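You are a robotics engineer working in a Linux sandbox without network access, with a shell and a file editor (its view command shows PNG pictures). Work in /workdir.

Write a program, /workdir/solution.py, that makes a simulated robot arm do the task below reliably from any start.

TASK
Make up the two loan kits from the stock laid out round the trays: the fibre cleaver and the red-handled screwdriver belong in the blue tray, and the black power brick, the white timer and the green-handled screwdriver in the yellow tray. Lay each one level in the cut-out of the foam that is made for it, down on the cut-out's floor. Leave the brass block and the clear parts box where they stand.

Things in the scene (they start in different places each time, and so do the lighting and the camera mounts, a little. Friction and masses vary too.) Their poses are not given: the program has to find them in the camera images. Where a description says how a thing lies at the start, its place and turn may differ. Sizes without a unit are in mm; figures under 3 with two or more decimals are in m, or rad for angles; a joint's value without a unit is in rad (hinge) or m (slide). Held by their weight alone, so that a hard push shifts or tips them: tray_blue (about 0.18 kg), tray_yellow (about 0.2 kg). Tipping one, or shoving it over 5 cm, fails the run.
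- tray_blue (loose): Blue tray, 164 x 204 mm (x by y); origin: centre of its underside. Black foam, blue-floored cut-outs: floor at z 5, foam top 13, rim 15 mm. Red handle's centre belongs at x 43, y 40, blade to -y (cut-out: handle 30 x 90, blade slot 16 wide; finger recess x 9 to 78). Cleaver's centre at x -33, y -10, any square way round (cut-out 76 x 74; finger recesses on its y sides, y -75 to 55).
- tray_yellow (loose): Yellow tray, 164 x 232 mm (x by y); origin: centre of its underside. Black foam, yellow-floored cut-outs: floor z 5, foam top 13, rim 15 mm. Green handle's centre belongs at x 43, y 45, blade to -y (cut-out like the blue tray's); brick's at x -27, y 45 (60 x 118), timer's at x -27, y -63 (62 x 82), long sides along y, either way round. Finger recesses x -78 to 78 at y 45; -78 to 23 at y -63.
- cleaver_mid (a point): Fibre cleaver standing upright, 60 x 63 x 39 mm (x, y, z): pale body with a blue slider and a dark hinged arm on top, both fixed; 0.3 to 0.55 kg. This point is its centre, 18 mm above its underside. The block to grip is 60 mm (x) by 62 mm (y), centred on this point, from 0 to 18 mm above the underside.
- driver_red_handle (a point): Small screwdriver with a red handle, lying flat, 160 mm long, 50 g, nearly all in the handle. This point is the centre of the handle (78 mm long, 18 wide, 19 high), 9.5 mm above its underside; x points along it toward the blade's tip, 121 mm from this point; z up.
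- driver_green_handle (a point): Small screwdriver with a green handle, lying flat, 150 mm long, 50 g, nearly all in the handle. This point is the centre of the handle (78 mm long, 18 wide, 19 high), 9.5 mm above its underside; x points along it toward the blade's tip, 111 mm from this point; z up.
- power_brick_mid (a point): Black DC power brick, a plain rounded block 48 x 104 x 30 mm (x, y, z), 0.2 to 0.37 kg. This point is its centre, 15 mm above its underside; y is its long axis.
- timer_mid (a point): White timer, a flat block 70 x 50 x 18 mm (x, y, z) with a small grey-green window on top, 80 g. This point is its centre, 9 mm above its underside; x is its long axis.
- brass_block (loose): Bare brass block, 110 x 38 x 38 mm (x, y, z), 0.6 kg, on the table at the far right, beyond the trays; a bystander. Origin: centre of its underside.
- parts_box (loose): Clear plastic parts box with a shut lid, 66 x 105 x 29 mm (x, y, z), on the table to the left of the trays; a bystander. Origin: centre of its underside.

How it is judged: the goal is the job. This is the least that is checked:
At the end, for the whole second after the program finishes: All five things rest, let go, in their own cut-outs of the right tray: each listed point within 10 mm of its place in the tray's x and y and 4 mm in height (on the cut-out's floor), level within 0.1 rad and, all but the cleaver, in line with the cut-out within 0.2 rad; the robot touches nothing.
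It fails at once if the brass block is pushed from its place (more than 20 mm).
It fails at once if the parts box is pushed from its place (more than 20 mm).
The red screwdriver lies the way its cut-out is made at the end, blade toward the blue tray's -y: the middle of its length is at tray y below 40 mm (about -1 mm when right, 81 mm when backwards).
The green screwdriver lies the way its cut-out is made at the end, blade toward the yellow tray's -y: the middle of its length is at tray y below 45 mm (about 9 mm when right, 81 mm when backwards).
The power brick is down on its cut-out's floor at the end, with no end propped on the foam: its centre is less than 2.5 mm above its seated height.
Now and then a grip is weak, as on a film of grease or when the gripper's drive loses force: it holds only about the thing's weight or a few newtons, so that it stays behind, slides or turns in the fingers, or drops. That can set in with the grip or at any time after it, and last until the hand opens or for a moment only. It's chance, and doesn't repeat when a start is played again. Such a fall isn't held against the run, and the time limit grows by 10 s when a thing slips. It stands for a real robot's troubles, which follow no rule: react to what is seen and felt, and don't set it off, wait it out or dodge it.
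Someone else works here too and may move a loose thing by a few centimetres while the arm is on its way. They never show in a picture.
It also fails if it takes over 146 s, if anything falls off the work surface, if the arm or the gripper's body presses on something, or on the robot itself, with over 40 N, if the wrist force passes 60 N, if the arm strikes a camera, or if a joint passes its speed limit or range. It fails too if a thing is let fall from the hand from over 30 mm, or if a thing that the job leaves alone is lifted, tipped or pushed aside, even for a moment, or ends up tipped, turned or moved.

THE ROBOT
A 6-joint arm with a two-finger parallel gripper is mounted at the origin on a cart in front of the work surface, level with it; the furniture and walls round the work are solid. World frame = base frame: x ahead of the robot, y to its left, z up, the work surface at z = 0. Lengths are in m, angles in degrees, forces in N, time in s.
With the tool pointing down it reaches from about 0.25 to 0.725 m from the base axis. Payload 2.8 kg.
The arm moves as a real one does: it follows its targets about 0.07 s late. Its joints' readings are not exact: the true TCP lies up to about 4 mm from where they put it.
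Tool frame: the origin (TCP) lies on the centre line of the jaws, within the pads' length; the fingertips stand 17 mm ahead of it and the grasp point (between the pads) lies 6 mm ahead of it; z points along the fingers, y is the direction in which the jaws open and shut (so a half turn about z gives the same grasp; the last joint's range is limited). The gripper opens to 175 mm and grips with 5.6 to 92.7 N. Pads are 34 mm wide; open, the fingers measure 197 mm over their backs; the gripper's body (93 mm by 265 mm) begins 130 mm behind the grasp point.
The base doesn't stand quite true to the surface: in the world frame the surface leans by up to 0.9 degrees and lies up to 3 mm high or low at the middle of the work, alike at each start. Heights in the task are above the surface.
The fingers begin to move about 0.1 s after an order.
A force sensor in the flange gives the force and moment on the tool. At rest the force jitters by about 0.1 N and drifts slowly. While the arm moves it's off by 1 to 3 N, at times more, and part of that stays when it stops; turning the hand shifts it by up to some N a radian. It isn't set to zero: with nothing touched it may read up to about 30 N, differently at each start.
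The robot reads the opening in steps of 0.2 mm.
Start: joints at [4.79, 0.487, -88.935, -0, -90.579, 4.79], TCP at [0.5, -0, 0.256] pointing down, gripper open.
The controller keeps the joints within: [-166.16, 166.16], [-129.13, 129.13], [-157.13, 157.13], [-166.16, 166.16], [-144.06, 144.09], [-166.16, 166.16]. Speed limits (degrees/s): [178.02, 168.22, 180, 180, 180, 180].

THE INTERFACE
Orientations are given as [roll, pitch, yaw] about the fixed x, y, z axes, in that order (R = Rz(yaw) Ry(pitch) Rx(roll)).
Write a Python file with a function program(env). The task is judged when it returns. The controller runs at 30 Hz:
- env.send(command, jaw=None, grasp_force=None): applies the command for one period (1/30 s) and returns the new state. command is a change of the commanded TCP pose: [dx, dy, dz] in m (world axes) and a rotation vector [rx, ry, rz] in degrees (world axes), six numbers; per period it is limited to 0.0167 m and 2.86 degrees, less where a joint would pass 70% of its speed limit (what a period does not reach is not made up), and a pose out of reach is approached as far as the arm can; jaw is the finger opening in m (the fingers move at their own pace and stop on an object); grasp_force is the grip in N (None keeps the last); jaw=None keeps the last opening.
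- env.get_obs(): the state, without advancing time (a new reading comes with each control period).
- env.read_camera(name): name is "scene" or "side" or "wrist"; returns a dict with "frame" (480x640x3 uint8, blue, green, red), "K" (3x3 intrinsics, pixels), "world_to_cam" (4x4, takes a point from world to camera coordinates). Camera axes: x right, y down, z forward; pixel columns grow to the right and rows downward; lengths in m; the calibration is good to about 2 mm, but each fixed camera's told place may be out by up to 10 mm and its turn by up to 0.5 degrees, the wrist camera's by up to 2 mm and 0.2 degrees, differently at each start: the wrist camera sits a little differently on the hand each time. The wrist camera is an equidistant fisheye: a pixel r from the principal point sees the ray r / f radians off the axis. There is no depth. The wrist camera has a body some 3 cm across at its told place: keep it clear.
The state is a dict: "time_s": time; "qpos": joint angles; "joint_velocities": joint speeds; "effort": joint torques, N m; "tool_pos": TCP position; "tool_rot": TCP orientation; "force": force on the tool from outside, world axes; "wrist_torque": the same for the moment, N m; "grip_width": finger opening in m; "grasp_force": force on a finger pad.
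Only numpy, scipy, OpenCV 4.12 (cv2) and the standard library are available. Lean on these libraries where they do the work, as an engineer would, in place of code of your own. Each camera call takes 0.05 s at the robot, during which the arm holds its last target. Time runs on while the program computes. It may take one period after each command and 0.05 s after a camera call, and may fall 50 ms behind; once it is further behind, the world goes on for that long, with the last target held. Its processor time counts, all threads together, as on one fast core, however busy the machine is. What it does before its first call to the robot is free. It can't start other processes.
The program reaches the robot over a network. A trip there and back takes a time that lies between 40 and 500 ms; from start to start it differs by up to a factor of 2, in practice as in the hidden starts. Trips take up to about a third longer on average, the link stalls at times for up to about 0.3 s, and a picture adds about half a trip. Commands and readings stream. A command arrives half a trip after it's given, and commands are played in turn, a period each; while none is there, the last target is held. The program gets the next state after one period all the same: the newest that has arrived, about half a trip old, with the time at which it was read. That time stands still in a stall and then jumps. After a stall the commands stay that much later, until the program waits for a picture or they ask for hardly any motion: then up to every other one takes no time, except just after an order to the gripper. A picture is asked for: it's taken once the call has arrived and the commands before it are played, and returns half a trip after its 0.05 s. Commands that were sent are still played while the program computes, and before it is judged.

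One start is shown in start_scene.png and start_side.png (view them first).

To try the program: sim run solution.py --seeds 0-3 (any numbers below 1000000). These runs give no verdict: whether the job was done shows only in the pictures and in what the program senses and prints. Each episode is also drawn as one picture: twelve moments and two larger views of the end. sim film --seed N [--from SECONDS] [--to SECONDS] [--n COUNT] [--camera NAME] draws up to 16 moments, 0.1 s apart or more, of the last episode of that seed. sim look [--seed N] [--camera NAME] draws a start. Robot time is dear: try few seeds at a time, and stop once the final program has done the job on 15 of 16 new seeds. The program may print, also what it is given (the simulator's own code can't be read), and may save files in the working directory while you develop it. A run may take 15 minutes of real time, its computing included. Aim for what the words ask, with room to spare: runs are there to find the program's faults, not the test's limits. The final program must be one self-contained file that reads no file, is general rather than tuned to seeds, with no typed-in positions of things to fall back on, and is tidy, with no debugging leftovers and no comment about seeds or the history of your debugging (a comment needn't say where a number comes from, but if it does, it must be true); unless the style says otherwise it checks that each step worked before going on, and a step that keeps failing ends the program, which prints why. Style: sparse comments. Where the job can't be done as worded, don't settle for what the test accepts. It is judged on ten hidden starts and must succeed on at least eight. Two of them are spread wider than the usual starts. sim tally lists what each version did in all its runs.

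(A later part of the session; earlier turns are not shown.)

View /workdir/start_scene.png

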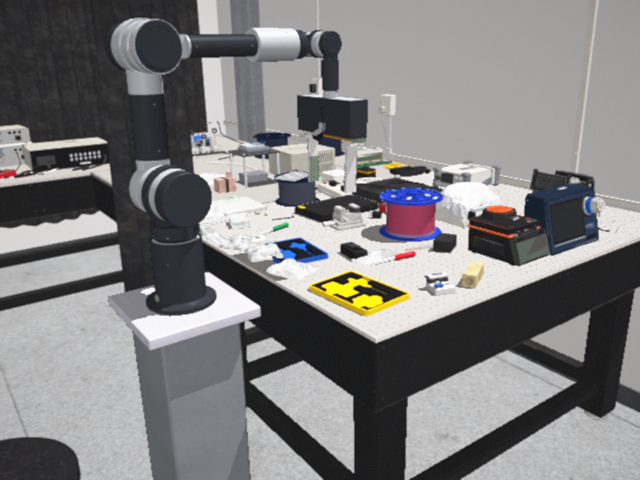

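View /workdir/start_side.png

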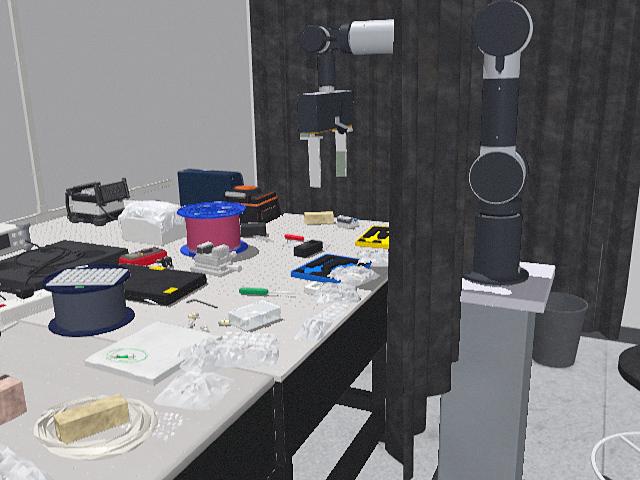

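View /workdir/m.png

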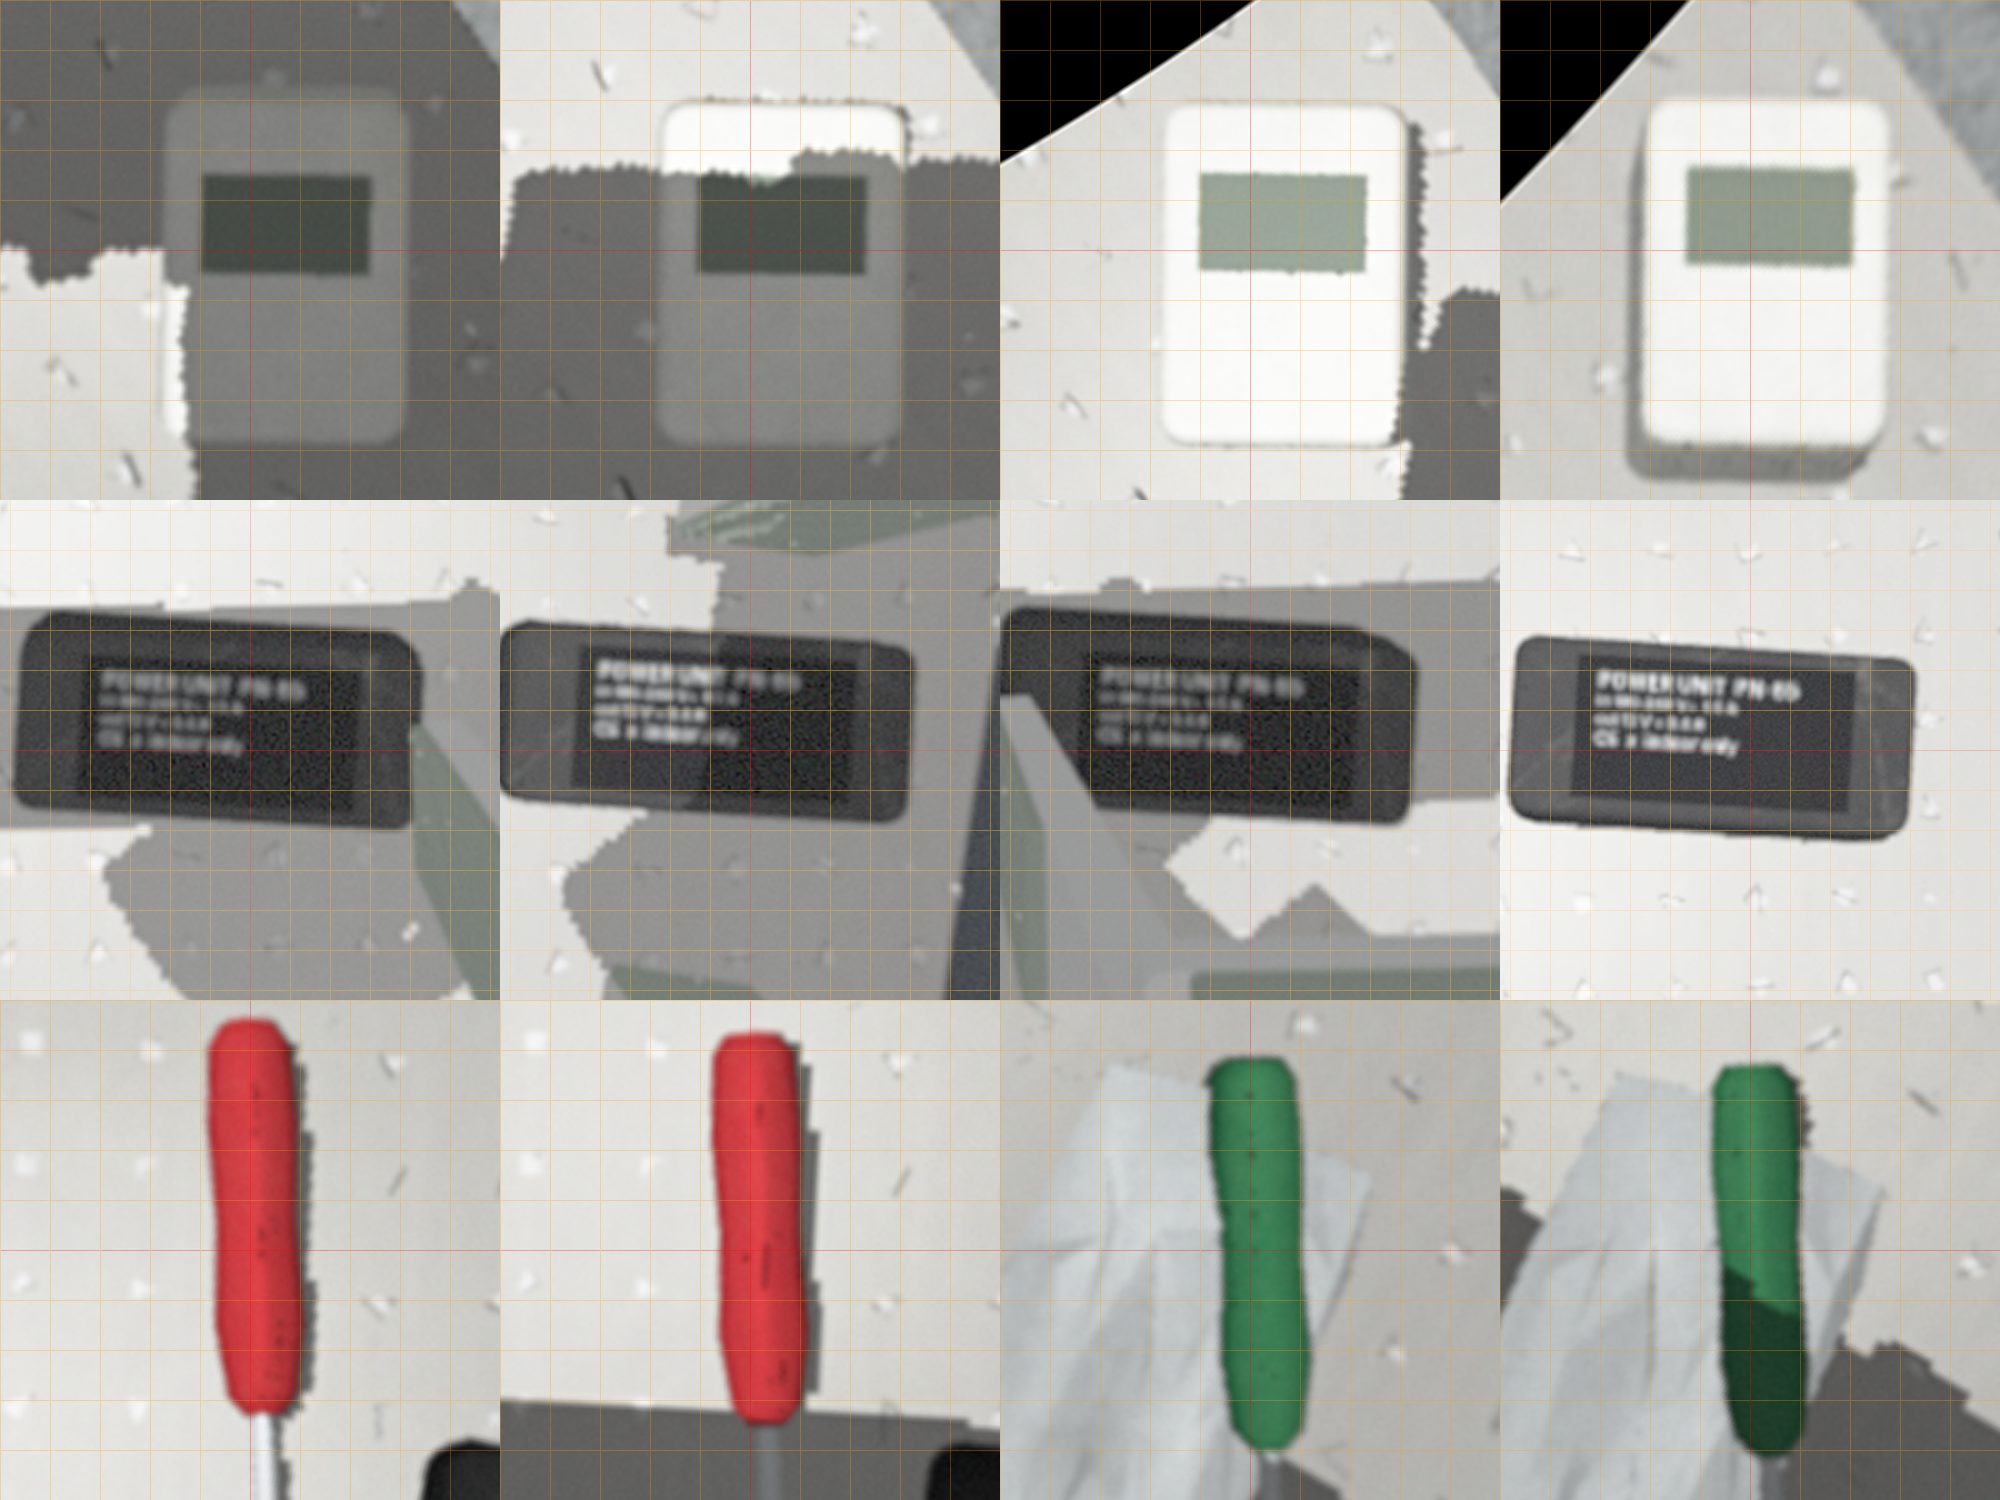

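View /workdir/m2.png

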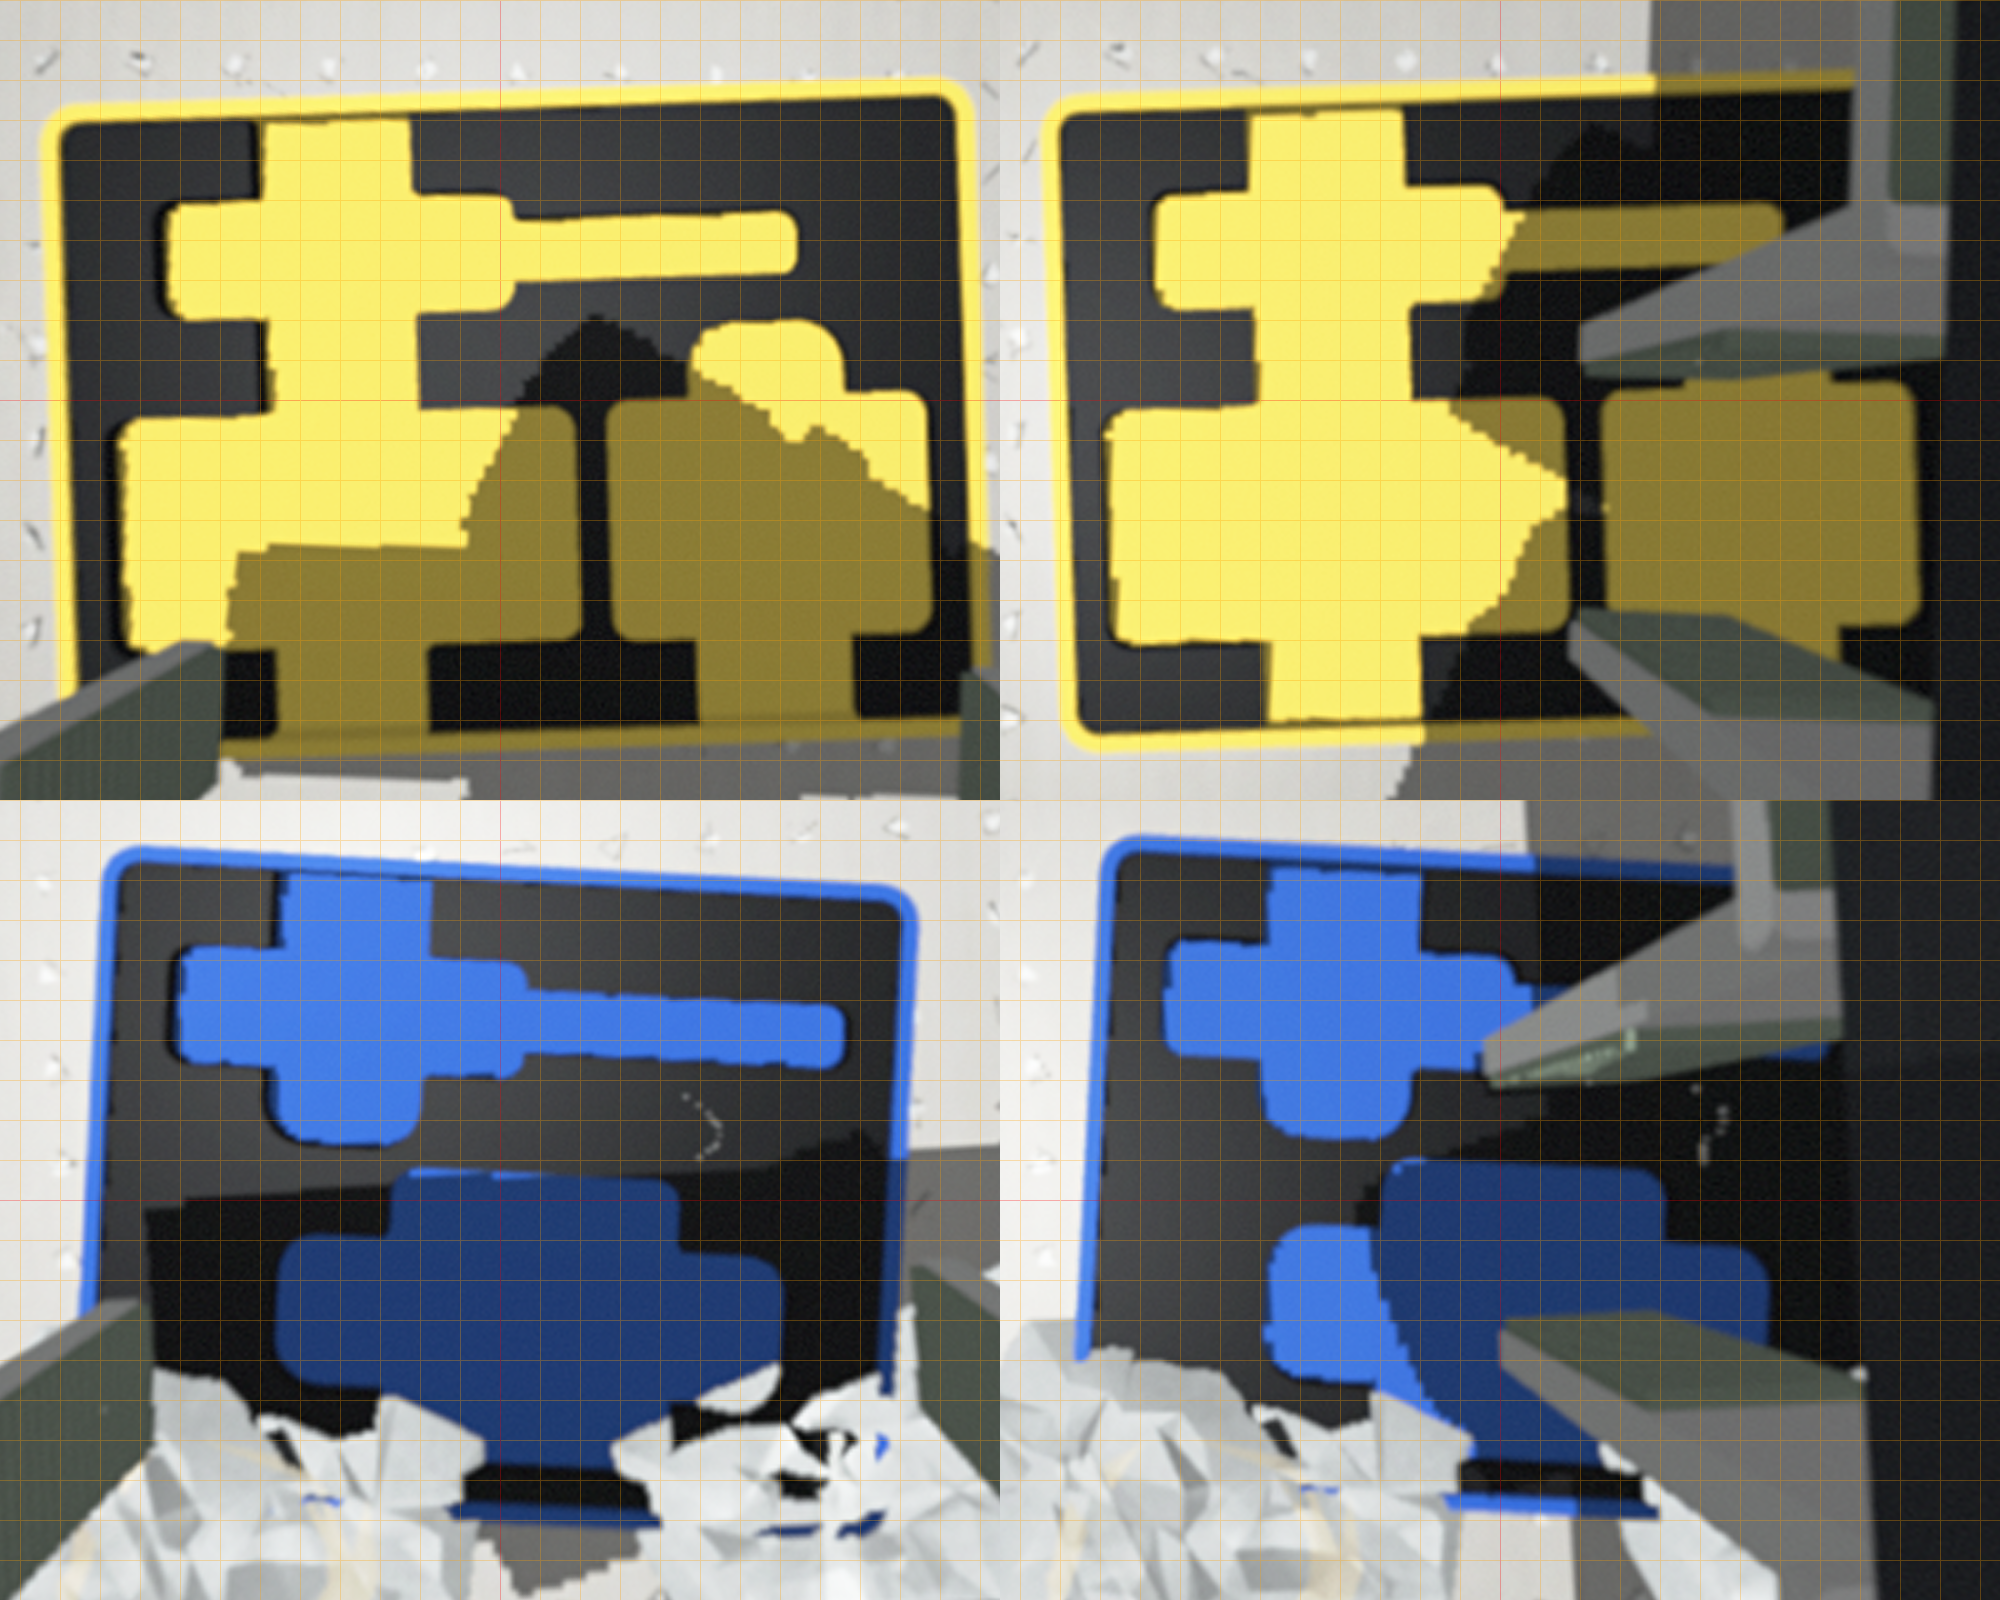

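```bash
cd /workdir; cat > part1.py <<'E'
"""Lay five things in the foam cut-outs of two trays, guided by the wrist camera and by touch.

A pose is a 4x4 matrix whose origin is the centre of a thing's underside (a screwdriver's: of its
handle's). Shapes are written in mm, all else is in m and rad.
"""
from dataclasses import dataclass, field

import cv2
import numpy as np
from scipy.spatial.transform import Rotation

cv2.setNumThreads(1)

MM = 0.001
TIP = 0.017
FLOOR, FOAM, RIM = 0.005, 0.013, 0.015


def pose_of(x, y, z, yaw=0.0):
    c, s = np.cos(yaw), np.sin(yaw)
    return np.array([[c, -s, 0, x], [s, c, 0, y], [0, 0, 1, z], [0, 0, 0, 1.0]])


def yaw_of(pose):
    return np.arctan2(pose[1, 0], pose[0, 0])


def wrap(angle, period=2 * np.pi):
    return (angle + period / 2) % period - period / 2


def apply(pose, points):
    return points @ pose[:3, :3].T + pose[:3, 3]


def nudged(pose, step):
    """The pose shifted by step[:3] and turned about its own axes by step[3:]."""
    out = pose.copy()
    out[:3, 3] += step[:3]
    out[:3, :3] = pose[:3, :3] @ cv2.Rodrigues(np.asarray(step[3:], float))[0]
    return out


# ---------------------------------------------------------------- shapes

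# Weights on (blue, green, red), scaled so that a clear edge has a contrast of about 1.
LIGHT = (0.33, 0.33, 0.33)
PALE = (1.5, 0.0, 0.5)
BLUE = (1.0, 0.0, -1.0)
YELLOW = (-1.0, 0.5, 0.5)
RED = (0.0, -1.2, 1.2)
GREEN = (0.0, 1.6, -1.6)
BRASS = (-2.5, 0.0, 2.5)
CLEAR = (10.0, 0.0, -10.0)


def outline(rect, heights, colour, sign=1, trim=3, gap=4, sides=(0, 1, 2, 3), keep=None):
    """Edge points of a rectangle (x, y, width, length) that has more (or less) of a colour inside.

    An edge shows at heights[0] from outside the rectangle and at heights[1] from inside it.
    Sides count +x, +y, -x, -y. A row: x, y, both heights, outward normal, colour, sign.
    """
    centre, half = np.array(rect[:2], float), np.array(rect[2:]) / 2
    rows = []
    for side in sides:
        normal = np.array([(1, 0), (0, 1), (-1, 0), (0, -1)][side])
        along = np.abs(normal[::-1])
        reach = max(half @ along - trim, 0)
        for t in np.linspace(-reach, reach, int(2 * reach / gap) + 2):
            p = centre + normal * half + along * t
            if keep is None or keep(p):
                rows.append([*p * MM, *np.multiply(heights, MM), *normal, *colour, sign])
    return rows


def tray_edges(length, colour, cut_outs):
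    def outside(p, rects):
        return all(np.any(np.abs(p - r[:2]) > np.divide(r[2:], 2) + 2) for r in rects)

    rows = outline((0, 0, 164, length), (0, 15), colour, trim=10, gap=8)
    rows += outline((0, 0, 156, length - 8), (15, 13), colour, -1, 7, 8,
                    keep=lambda p: outside(p, cut_outs))
    for rect in cut_outs:
        others = [r for r in cut_outs if r is not rect]
        rows += outline(rect, (13, 5), colour, trim=6, gap=6,
                        keep=lambda p: abs(p[0]) < 76 and outside(p, others))
    return rows


def handle_edges(colour):
    return (outline((0, 0, 78, 17), (9.5, 9.5), colour, trim=7, sides=(1, 3))
            + outline((0, 0, 78, 17), (6, 13), colour, trim=5.5, gap=1.5, sides=(0, 2)))


@dataclass(eq=False)
class Thing:
    name: str
    size: tuple
    edges: list
    cue: str                      # the colour patch it is first noticed by
    cue_area: tuple               # least and greatest area of that patch, cm2
    cue_reach: float              # how far that patch's middle may lie from the origin
    good: float                   # share of edge points that must be seen
    blade: float = 0              # handle's centre to blade's tip
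    tray: "Thing" = None
    slot: tuple = None            # x, y, yaw in the tray
    play: tuple = (6, 6)          # room each way in the cut-out, in the thing's x and y
    period: float = np.pi         # the turn after which it fits the cut-out again
    grip_axis: int = 1
    grip_height: float = 6        # fingertips above the underside
    grip_force: float = 25
    pose: np.ndarray = None
    score: float = 0
    blade_vote: np.ndarray = field(default_factory=lambda: np.zeros(2))

    def __post_init__(self):
        self.size, self.play = np.multiply(self.size, MM), np.multiply(self.play, MM)
        self.blade, self.cue_reach = self.blade * MM, self.cue_reach * MM
        self.grip_height *= MM
        self.edges = np.array(self.edges)

    def boxes(self):
        """Its bulk as (low corner, high corner) pairs in its own frame."""
        out = [(self.size * (-.5, -.5, 0), self.size * (.5, .5, 1))]
        if self.blade:
            out.append((np.array([0, -.003, .007]), np.array([self.blade, .003, .012])))
        return out

    def corners(self):
        return np.array([(x, y, z) for box in self.boxes() for x, y, z in
                         np.stack(np.meshgrid(*np.transpose(box)), -1).reshape(-1, 3)])

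    def edge_points(self, pose, eye):
        """The edge points as they show from the eye, and their normals, in its own frame."""
        e = self.edges
        eye = apply(np.linalg.inv(pose), eye)
        from_outside = np.sum((eye[:2] - e[:, :2]) * e[:, 4:6], 1) > 0
        return (np.c_[e[:, :2], np.where(from_outside, e[:, 2], e[:, 3])],
                np.c_[e[:, 4:6], np.zeros(len(e))])


def make_things():
    blue = Thing("blue tray", (164, 204, 15), tray_edges(204, BLUE, [
        (43, 40, 30, 90), (43, -45, 16, 84), (43.5, 40, 69, 40), (-33, -10, 76, 74),
        (-33, -10, 40, 130)]), "blue", (25, 400), 90, 0.4)
    yellow = Thing("yellow tray", (164, 232, 15), tray_edges(232, YELLOW, [
        (43, 45, 30, 90), (43, -35, 16, 74), (0, 45, 156, 40), (-27, 45, 60, 118),
        (-27, -63, 62, 82), (-27.5, -63, 101, 40)]), "yellow", (25, 450), 90, 0.4)
    cleaver = Thing(
        "cleaver", (60, 62, 39),
        outline((-13.7, -19.7, 21.5, 13.5), (22, 25), BLUE, trim=2.5, gap=2.5)
        + outline((-0.7, -7.4, 48, 3.5), (19, 19), LIGHT, -1, sides=(1, 3))
        + outline((-3, 18.2, 33.2, 15.5), (39, 39), LIGHT, -1, trim=2, gap=3)
        + outline((0, 0, 58, 61), (18, 18), (0, 0, 2), trim=5, gap=7, sides=(0, 2, 3),
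                  keep=lambda p: p[1] < 0),
        "blue", (1.2, 8), 36, 0.62, tray=blue, slot=(-33, -10, 0), play=(7, 6),
        period=np.pi / 2, grip_force=50)
    brick = Thing(
        "power brick", (48, 104, 30),
        outline((0, 0, 47.5, 103), (3, 27), LIGHT, -1, trim=8)
        + outline((5.5, 11.5, 20, 36), (30, 30), LIGHT, trim=2, gap=3, sides=(1, 2))
        + outline((13, 3.5, 5, 50), (30, 30), LIGHT, trim=2, gap=3, sides=(0,)),
        "dark", (20, 120), 25, 0.68, tray=yellow, slot=(-27, 45, 0), play=(6, 7),
        grip_axis=0, grip_height=9.5, grip_force=40)
    timer = Thing(
        "timer", (70, 50, 18),
        outline((9.8, 0, 20, 34), (18, 18), (0.8, 0, 0.8), -1, trim=2, gap=2.5)
        + outline((0, 0, 69, 48.5), (16.5, 16.5), PALE, trim=7, gap=5),
        "window", (2.5, 12), 20, 0.62, tray=yellow, slot=(-27, -63, np.pi / 2))
    drivers = [
        Thing(f"{cue} screwdriver", (78, 18, 19), handle_edges(colour), cue, (4, 26), 25, 0.7,
              blade=blade, tray=tray, slot=(43, y, -np.pi / 2), period=2 * np.pi, grip_height=5)
        for cue, colour, blade, tray, y in (("red", RED, 121, blue, 40),
                                            ("green", GREEN, 111, yellow, 45))]
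    brass = Thing("brass block", (110, 38, 38), outline((0, 0, 110, 38), (0, 38), BRASS),
                  "brass", (20, 110), 30, 0.55)
    box = Thing("parts box", (66, 105, 29), outline((0, 0, 66, 105), (0, 29), CLEAR),
                "clear", (15, 160), 45, 0.55)
    return [blue, yellow], [brick, cleaver, timer, *drivers], [brass, box]


# ---------------------------------------------------------------- vision

def tool_pose(state):
    pose = np.eye(4)
    pose[:3, :3] = Rotation.from_euler("xyz", state["tool_rot"], degrees=True).as_matrix()
    pose[:3, 3] = state["tool_pos"]
    return pose


def hand_pose(state):
    """The frame between the fingertips, z up and y along the jaws' travel."""
    return tool_pose(state) @ pose_of(0, 0, TIP) @ np.diag([1.0, -1, -1, 1])


def hand_boxes(width):
    boxes = [((-.048, -.14, .136), (.048, .14, .2))]
    for low, thick in ((-.001, .011), (.03, .016), (.06, .021), (.09, .028)):
        boxes.append(((-.019, width / 2 - .001, low), (.019, width / 2 + thick, .14)))
        boxes.append(((-.019, -width / 2 - thick, low), (.019, -width / 2 + .001, .14)))
    return boxes


class View:
    """One wrist picture, scaled so that the lit table is white."""

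    def __init__(self, shot, state):
        self.K, self.to_cam = shot["K"], shot["world_to_cam"]
        self.eye = np.linalg.inv(self.to_cam)[:3, 3]
        self.hand = hand_pose(state)
        self.blockers = [(self.hand, hand_boxes(state["grip_width"]))]
        image = cv2.GaussianBlur(shot["frame"].astype(np.float32), (0, 0), 0.7)
        px = image[:330:6, ::6].reshape(-1, 3)
        px = px[px.min(1) > 0.7 * px.max(1)]
        self.image = image / np.median(px[px[:, 1] >= np.percentile(px[:, 1], 60)], axis=0)

    def project(self, points):
        q = apply(self.to_cam, points)
        r = np.maximum(np.hypot(q[..., 0], q[..., 1]), 1e-9)
        scale = (np.arctan2(r, q[..., 2]) / r)[..., None]
        return q[..., :2] * scale * np.diag(self.K)[:2] + self.K[:2, 2]

    def sample(self, pixels):
        return cv2.remap(self.image, pixels.astype(np.float32), None, cv2.INTER_LINEAR,
                         borderMode=cv2.BORDER_REPLICATE)

    def shows(self, points, blockers=()):
        uv = self.project(points)
        seen = np.all((uv > 3) & (uv < np.subtract(self.image.shape[1::-1], 4)), -1)
        for pose, boxes in [*self.blockers, *blockers]:
            inverse = np.linalg.inv(pose)
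            eye = apply(inverse, self.eye)
            rate = 1 / (apply(inverse, points) - eye + 1e-12)
            for low, high in boxes:
                a, b = (low - eye) * rate, (high - eye) * rate
                enter, leave = np.minimum(a, b).T, np.maximum(a, b).T
                enter = np.maximum(np.maximum(enter[0], enter[1]), enter[2]).T
                leave = np.minimum(np.minimum(leave[0], leave[1]), leave[2]).T
                seen &= (enter > leave) | (enter > 1)
        return seen

    def plan(self, centre, half, z, cell, blockers=()):
        """A top view of the plane at z (rows along x): picture, what shows of it, its points."""
        axes = [c + cell * np.arange(-int(h / cell), int(h / cell) + 1)
                for c, h in zip(centre, np.broadcast_to(half, 2))]
        grid = np.stack(np.meshgrid(*axes, [z], indexing="ij"), -1)[:, :, 0]
        seen = cv2.resize(self.shows(grid[::3, ::3], blockers).astype(np.float32), grid.shape[1::-1])
        return self.sample(self.project(grid)), seen > 0.9, grid

    def patches(self, z):
        """Colour patches within the arm's reach, as {cue: [(x, y, area in cm2)]}."""
        cell = 0.002
        image, seen, grid = self.plan((self.eye[0] - .05, self.eye[1]), (.3, .42), z, cell)
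        seen &= (np.hypot(grid[..., 0], grid[..., 1]) < 0.9) & (grid[..., 0] > 0.18)
        b, g, r = cv2.split(cv2.GaussianBlur(image, (0, 0), 0.8))
        top = np.maximum(np.maximum(b, g), r) + 0.08
        masks = {
            "blue": (b - r) / top > 0.28,
            "yellow": (np.minimum(r, g) - b) / top > 0.33,
            "red": (r - np.maximum(g, b)) / top > 0.25,
            "green": (g - np.maximum(r, b)) / top > 0.12,
            "window": ((g - (r + b) / 2) / top > 0.03) & (g > r) & (g > b) & (top > 0.25),
            "dark": top < 0.36,
            "brass": ((r - b) / top > 0.14) & (g > (r + b) / 2),
            "clear": ((b - r) / top > 0.035) & (top > 0.35),
        }
        found = {}
        for cue, mask in masks.items():
            mask = cv2.morphologyEx((mask & seen).astype(np.uint8), cv2.MORPH_OPEN, np.ones((2, 2)))
            mask = cv2.morphologyEx(mask, cv2.MORPH_CLOSE, np.ones((3, 3)))
            _, _, stats, middles = cv2.connectedComponentsWithStats(mask)
            found[cue] = [(*(grid[0, 0, :2] + m[::-1] * cell), s[cv2.CC_STAT_AREA] * (cell * 100) ** 2)
                          for s, m in zip(stats[1:], middles[1:])]
        return found

    def search(self, thing, guess, reach, turn, blockers=()):
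        """The likeliest few poses round a guess, by matching edge directions in a top view."""
        radius = np.hypot(*thing.size[:2]) / 2
        cell = 0.003 if radius > 0.1 else 0.0015
        z = guess[2, 3] + thing.edges[:, 3].mean()
        n = int((radius + 0.01) / cell)
        image, seen, grid = self.plan(guess[:2, 3], n * cell + reach, z, cell, blockers)
        image = cv2.GaussianBlur(image, (0, 0), 0.7)
        level = cv2.GaussianBlur(np.maximum.reduce(cv2.split(image)), (0, 0), 1) + 0.05
        colours, group = np.unique(thing.edges[:, 6:9], axis=0, return_inverse=True)
        fields = []
        for colour in colours:
            f = image @ colour.astype(np.float32)
            grad = np.dstack([cv2.Sobel(f, -1, 0, 1), cv2.Sobel(f, -1, 1, 0)]) / level[..., None]
            strength = np.hypot(grad[..., 0], grad[..., 1])
            fields.append(grad * (seen / (strength + 1))[..., None].astype(np.float32))
        step = 2.5 * cell / radius
        found = []
        for angle in np.linspace(-turn, turn, 2 * int(np.ceil(turn / step)) + 1):
            pose = pose_of(*guess[:3, 3], yaw_of(guess) + angle)
            points, normals = thing.edge_points(pose, self.eye)
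            rays = apply(pose, points) - self.eye
            flat = self.eye[:2] + rays[:, :2] * (z - self.eye[2]) / rays[:, 2:] - pose[:2, 3]
            cells = np.clip(np.rint(flat / cell).astype(int) + n, 0, 2 * n)
            rise = -(normals @ pose[:2, :3].T) * thing.edges[:, 9:]
            match = 0
            for i, grad in enumerate(fields):
                template = np.zeros((2 * n + 1, 2 * n + 1, 2), np.float32)
                np.add.at(template, tuple(cells[group == i].T), rise[group == i])
                match = match + cv2.matchTemplate(grad, template, cv2.TM_CCORR)
            _, value, _, (col, row) = cv2.minMaxLoc(match)
            pose[:2, 3] = grid[row + n, col + n, :2]
            found.append((value, pose))
        best = []
        found.sort(key=lambda f: -f[0])
        for value, pose in found:
            if value >= 0.7 * found[0][0] and all(
                    apart(thing, pose, other) > 0.012 for other in best):
                best.append(pose)
        return best[:3]

    def edge_offsets(self, thing, pose, span, blockers):
        """Look across each model edge for its image: points, normals, image places, flags."""
        points, normals = thing.edge_points(pose, self.eye)
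        world = apply(pose, points)
        uv = self.project(world)
        along = self.project(apply(pose, points + MM * np.cross((0, 0, 1), normals))) - uv
        across = along[:, ::-1] * (-1, 1) / np.linalg.norm(along, axis=1, keepdims=True)
        across *= np.sign(np.sum((self.project(apply(pose, points + MM * normals)) - uv) * across,
                                 1, keepdims=True))
        offsets = np.arange(-span - 1.5, span + 1.6, 0.5)
        px = self.sample(uv[:, None] + offsets[:, None] * across[:, None])
        f = np.einsum("nsc,nc->ns", px, thing.edges[:, 6:9] * thing.edges[:, 9:])
        top = px.max(2)
        fall = f[:, :-4] - f[:, 4:]
        contrast = (fall / ((top[:, :-4] + top[:, 4:]) / 2 + 0.05))[:, 1:-1]
        left, mid, right = fall[:, :-2], fall[:, 1:-1], fall[:, 2:]
        offsets = offsets[3:-3]
        merit = (np.minimum(contrast, 0.5) * ((mid >= left) & (mid > right) & (contrast > 0.13))
                 * np.exp(-(offsets / span) ** 2))
        at = np.arange(len(uv)), merit.argmax(1)
        shift = offsets[at[1]] + 0.25 * (left - right)[at] / np.minimum((left + right - 2 * mid)[at], -1e-6)
        seen = self.shows(world, blockers)
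        hit = seen & (merit[at] > 0)
        return points, across, uv + across * (shift * hit)[:, None], hit, seen

    def fit(self, thing, start, slack, blockers=()):
        """Refine a pose; slack is how far its height and its tilt may be off. Gives (score, pose)."""
        stiffness = np.diag(1 / np.array([.02, .02, slack[0], slack[1], slack[1], .3]) ** 2)
        step = np.zeros(6)
        for span in (4, 3, 2, 2):
            pose = nudged(start, step)
            points, across, target, hit, seen = self.edge_offsets(thing, pose, span, blockers)

            def miss(s):
                return np.sum((self.project(apply(nudged(start, s), points)) - target) * across, 1)

            error = miss(step)
            slope = np.transpose([(miss(step + d) - error) / 1e-5 for d in np.eye(6) * 1e-5])
            change = np.zeros(6)
            for _ in range(4):
                weight = hit / (1 + ((error + slope @ change) / (0.3 * span)) ** 2)
                change = -np.linalg.solve(slope.T * weight @ slope + stiffness,
                                          slope.T * weight @ error + stiffness @ step)
            step += change
        close = hit & (np.abs(error + slope @ change) < 1.3)
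        return close.sum() / max(seen.sum(), 0.5 * len(seen)), nudged(start, step)

    def locate(self, thing, guess, reach, turn, slack, blockers=()):
        fits = [self.fit(thing, pose, slack, blockers)
                for pose in self.search(thing, guess, reach, turn, blockers)]
        return max(fits, key=lambda f: f[0], default=(0, guess))

    def blade_evidence(self, pose):
        """Positive if a thin straight line leaves the handle at its +x end, negative at its -x end."""
        strength = []
        for end in (1, -1):
            best = 0
            for lean in np.linspace(-0.04, 0.04, 5):
                x, y = np.meshgrid(np.arange(44, 96, 2) * MM * end, np.arange(-7, 8) * MM, indexing="ij")
                points = apply(pose, np.dstack([x, y + lean * x, np.full(x.shape, 0.0095)]))
                rows = self.shows(points).all(1)
                if rows.sum() < 12:
                    return 0
                f = np.log(self.sample(self.project(points))[rows] + 0.05)
                ridge = 2 * f[:, 4:-4] - f[:, :-8] - f[:, 8:]
                best = max(best, np.abs(np.median(ridge, axis=0)).mean(1).max())
            strength.append(best)
        return strength[0] - strength[1]


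def apart(thing, a, b):
    """The greatest distance between a thing's corners in two poses."""
    corners = thing.corners()[:8]
    return np.linalg.norm(apply(a, corners) - apply(b, corners), axis=1).max()
E
cat > t1.py <<'E'
import sys,time,pickle,glob
from part1 import *
import vis
def draw(img,v,t,pose,col=(0,0,255),S=1):
    pts,across,target,hit,seen=v.edge_offsets(t,pose,2,())
    uv=v.project(apply(pose,pts))
    for p,h,s in zip(uv,hit,seen):
        cv2.circle(img,tuple(np.int32((p+.5)*S)),1,(0,255,0) if h else ((0,0,255) if s else (255,0,255)),-1)
def detect(v,things):
    P=v.patches(.015);out={}
    for t in things:
        res=[]
        for x,y,a in P[t.cue]:
            if t.cue_area[0]<a<t.cue_area[1]:
                res.append(v.locate(t,pose_of(x,y,vis.plane(x,y)),t.cue_reach,np.pi,(.002,.01)))
        out[t]=sorted(res,key=lambda r:-r[0])
    return out
if __name__=='__main__':
    r=pickle.load(open(glob.glob('d/ex1*')[0],'rb'));c=dict(r[2][1]);s=r[2][2]
    T=sum(make_things(),[]);ims=[]
    for k in range(40):
        c['frame']=cv2.imread(f'looks/w{k}.png');t0=time.time();v=View(c,s);o=detect(v,T);img=c['frame'].copy();line=f'{k} {time.time()-t0:.2f}s '
        for t,res in o.items():
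            line+=f' {t.name[:3]}:'+','.join(f'{q[0]:.2f}' for q in res[:3])+f'({len(res)})'
            if res and res[0][0]>t.good:
                draw(img,v,t,res[0][1])
                if t.blade: line+=f'b{v.blade_evidence(res[0][1])*-res[0][1][0,0]:.2f}'
        print(line);ims.append(img[:340])
    cv2.imwrite('m.png',vis.tile(ims[:15],3))
E
python t1.py
```

View /workdir/m.png

```text
0 2.17s  blu:0.99(1) yel:(0) pow:0.87,0.76,0.47(4) cle:0.97(1) tim:1.00(1) red:(0) gre:0.94(1)b0.21 bra:1.00,0.80(2) par:0.63,0.50(2)
1 1.61s  blu:0.54(1) yel:0.99(1) pow:0.32(1) cle:(0) tim:0.95(1) red:0.94(1)b0.61 gre:0.98(1)b0.50 bra:1.00(1) par:0.83,0.30(2)
2 1.75s  blu:0.99(1) yel:(0) pow:0.99,0.76,0.45(4) cle:(0) tim:0.80(1) red:1.00(1)b0.31 gre:0.85(1)b0.00 bra:1.00,0.87(2) par:0.66(1)
3 2.48s  blu:0.61(1) yel:0.99,0.99(2) pow:0.37,0.33(2) cle:0.31(1) tim:0.78(1) red:0.98(1)b0.27 gre:0.98(1)b0.65 bra:1.00(1) par:0.78,0.53,0.30(3)
4 2.37s  blu:0.41(1) yel:0.98(1) pow:0.96,0.39,0.36(4) cle:(0) tim:0.82(1) red:0.90(1)b0.53 gre:0.94(1)b0.12 bra:0.95(1) par:0.77,0.42,0.40(4)
5 3.86s  blu:0.91(1) yel:0.49(1) pow:0.92,0.72,0.37(4) cle:0.81(1) tim:0.80,0.41,0.41(8) red:0.98(1)b0.73 gre:(0) bra:0.92,0.60(2) par:0.92,0.71,0.59(4)
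6 1.94s  blu:0.99(1) yel:0.40(1) pow:0.91,0.68,0.37(4) cle:0.84(1) tim:0.54(1) red:0.88(1)b0.16 gre:0.98(1)b0.69 bra:1.00,0.81(2) par:(0)
7 2.05s  blu:0.80(1) yel:0.86(1) pow:0.58,0.37,0.35(3) cle:(0) tim:0.81,0.42(2) red:1.00(1)b1.01 gre:0.88(1)b0.00 bra:0.99,0.62(2) par:0.82,0.41(2)
8 2.69s  blu:0.99(1) yel:0.99,0.99(2) pow:0.97,0.50,0.50(5) cle:0.86(1) tim:0.37,0.28(2) red:0.92(1)b0.51 gre:1.00(1)b0.66 bra:0.93(1) par:0.57,0.30(2)
9 1.30s  blu:0.99(1) yel:0.91(1) pow:0.93,0.31(2) cle:0.85(1) tim:(0) red:0.96(1)b0.41 gre:0.92(1)b0.20 bra:1.00(1) par:(0)
10 2.60s  blu:0.99(1) yel:0.48(1) pow:0.58,0.37,0.29(3) cle:0.96(1) tim:1.00,0.39(2) red:1.00(1)b0.63 gre:(0) bra:1.00,0.71(2) par:0.72,0.51,0.37(4)
11 2.21s  blu:0.96(1) yel:(0) pow:1.00,0.41,0.32(3) cle:0.88(1) tim:1.00(1) red:(0) gre:0.90(1)b0.72 bra:1.00,0.84(2) par:0.71,0.50,0.47(4)
12 2.70s  blu:0.61(1) yel:0.98(1) pow:0.96,0.76,0.50(5) cle:0.84,0.32(2) tim:1.00,0.31(2) red:1.00(1)b0.46 gre:0.96(1)b0.78 bra:1.00(1) par:0.75,0.51(2)
13 1.60s  blu:0.90(1) yel:1.00,0.99(2) pow:0.49,0.34(2) cle:0.67(1) tim:(0) red:(0) gre:1.00(1)b0.84 bra:1.00(1) par:0.64(1)
14 2.22s  blu:0.71(1) yel:0.99,0.99(2) pow:0.98,0.40,0.36(4) cle:(0) tim:1.00(1) red:0.98(1)b0.77 gre:0.98(1)b0.56 bra:1.00(1) par:0.75,0.52,0.37(3)
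15 1.54s  blu:0.57(1) yel:(0) pow:0.93,0.32(2) cle:0.90(1) tim:0.27(1) red:1.00(1)b0.13 gre:0.98(1)b0.50 bra:1.00,0.85(2) par:0.78(1)
16 1.97s  blu:0.92(1) yel:1.00(1) pow:0.45,0.37,0.33(3) cle:0.60(1) tim:0.77,0.38(2) red:0.98(1)b0.78 gre:0.92(1)b0.51 bra:0.94(1) par:0.43(1)
17 2.22s  blu:0.99(1) yel:1.00,1.00(2) pow:0.91,0.46,0.29(4) cle:(0) tim:(0) red:1.00(1)b0.69 gre:0.96(1)b0.17 bra:1.00(1) par:0.62,0.37,0.37(3)
18 1.86s  blu:0.99(1) yel:0.98(1) pow:0.49,0.46,0.39(4) cle:0.92(1) tim:(0) red:1.00(1)b0.26 gre:1.00(1)b0.98 bra:1.00(1) par:0.33(1)
19 1.59s  blu:0.95(1) yel:0.54(1) pow:1.00,0.37,0.32(3) cle:0.85(1) tim:(0) red:1.00(1)b0.33 gre:(0) bra:1.00,0.55(2) par:(0)
20 2.49s  blu:0.93(1) yel:1.00,0.99(2) pow:0.91,0.42,0.37(4) cle:0.79(1) tim:1.00(1) red:1.00(1)b0.28 gre:1.00(1)b0.37 bra:1.00(1) par:0.49,0.31(2)
21 2.54s  blu:0.96(1) yel:0.63(1) pow:0.97,0.64,0.55(5) cle:0.81(1) tim:1.00(1) red:1.00(1)b0.24 gre:0.88(1)b0.58 bra:1.00,0.69(2) par:0.68,0.53(2)
22 2.53s  blu:0.55(1) yel:1.00(1) pow:0.80,0.46,0.37(3) cle:0.86,0.34(2) tim:0.34(1) red:1.00(1)b0.19 gre:0.96(1)b0.42 bra:1.00(1) par:0.89,0.55,0.52(3)
23 1.61s  blu:0.98(1) yel:(0) pow:0.32(1) cle:0.94(1) tim:1.00(1) red:(0) gre:1.00(1)b0.44 bra:1.00,0.82(2) par:0.45,0.36(2)
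24 1.87s  blu:(0) yel:1.00(1) pow:1.00,0.51,0.38(4) cle:(0) tim:0.77,0.27(2) red:0.98(1)b0.63 gre:0.96(1)b0.45 bra:0.93(1) par:0.70,0.31(2)
25 1.89s  blu:0.99(1) yel:0.96(1) pow:1.00,0.50,0.38(4) cle:0.96(1) tim:1.00(1) red:(0) gre:0.96(1)b0.43 bra:1.00(1) par:0.30(1)
26 1.70s  blu:(0) yel:0.98(1) pow:0.42,0.36,0.33(3) cle:0.86(1) tim:0.99,0.30(2) red:1.00(1)b0.17 gre:0.88(1)b0.57 bra:0.91(1) par:0.72(1)
27 1.74s  blu:0.98(1) yel:0.98(1) pow:1.00,0.45,0.38(5) cle:(0) tim:1.00(1) red:0.96(1)b0.00 gre:0.90(1)b0.78 bra:0.97(1) par:0.67(1)
28 2.00s  blu:1.00(1) yel:0.57(1) pow:1.00,0.49,0.48(5) cle:0.79(1) tim:0.76(1) red:1.00(1)b0.55 gre:0.98(1)b0.80 bra:1.00,0.77(2) par:(0)
29 2.08s  blu:0.99(1) yel:0.47(1) pow:1.00,0.66,0.41(4) cle:0.81(1) tim:(0) red:0.98(1)b0.50 gre:1.00(1)b0.86 bra:1.00,0.74(2) par:0.43,0.28(2)
30 2.11s  blu:0.59(1) yel:0.82(1) pow:1.00,0.79,0.43(4) cle:0.62(1) tim:(0) red:0.90(1)b0.15 gre:1.00(1)b0.28 bra:1.00,0.42(2) par:0.84,0.50(2)
31 1.66s  blu:(0) yel:0.75(1) pow:0.97,0.55,0.29(3) cle:(0) tim:(0) red:0.98(1)b0.50 gre:0.96(1)b0.50 bra:1.00,0.66(2) par:0.74,0.56,0.30(3)
32 2.42s  blu:0.96(1) yel:0.89(1) pow:1.00,0.57,0.45(4) cle:0.70(1) tim:0.29,0.29(2) red:0.96(1)b0.73 gre:1.00(1)b0.24 bra:0.78,0.64(2) par:0.65,0.33(2)
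33 1.89s  blu:0.92(1) yel:1.00(1) pow:0.56,0.46,0.36(4) cle:(0) tim:0.88(1) red:1.00(1)b0.31 gre:0.98(1)b0.22 bra:0.97(1) par:0.63,0.36(2)
34 2.70s  blu:0.99(1) yel:0.82(1) pow:0.99,0.47,0.38(5) cle:0.83(1) tim:0.27(1) red:0.96(1)b0.36 gre:0.88(1)b0.35 bra:1.00,0.66(2) par:0.57,0.55,0.34(3)
35 2.39s  blu:(0) yel:0.51(1) pow:1.00,0.42(2) cle:0.86(1) tim:1.00(1) red:1.00(1)b0.24 gre:0.98(1)b0.21 bra:0.89,0.63(2) par:0.84,0.79,0.55(5)
36 1.46s  blu:0.99(1) yel:1.00(1) pow:0.89,0.46,0.44(4) cle:(0) tim:(0) red:0.90(1)b0.12 gre:0.85(1)b0.72 bra:1.00(1) par:0.54(1)
37 2.06s  blu:0.91(1) yel:0.81(1) pow:0.48,0.43,0.39(3) cle:0.62,0.26(2) tim:0.85(1) red:0.88(1)b0.15 gre:0.96(1)b0.60 bra:0.99,0.61(2) par:(0)
38 1.59s  blu:0.75(1) yel:1.00(1) pow:0.45,0.43(2) cle:(0) tim:0.77(1) red:0.98(1)b0.16 gre:0.88(1)b0.13 bra:1.00(1) par:0.79,0.36(2)
39 1.35s  blu:(0) yel:0.66(1) pow:1.00,0.39(2) cle:(0) tim:1.00(1) red:1.00(1)b0.56 gre:0.92(1)b0.42 bra:0.86,0.59(2) par:0.50(1)
```

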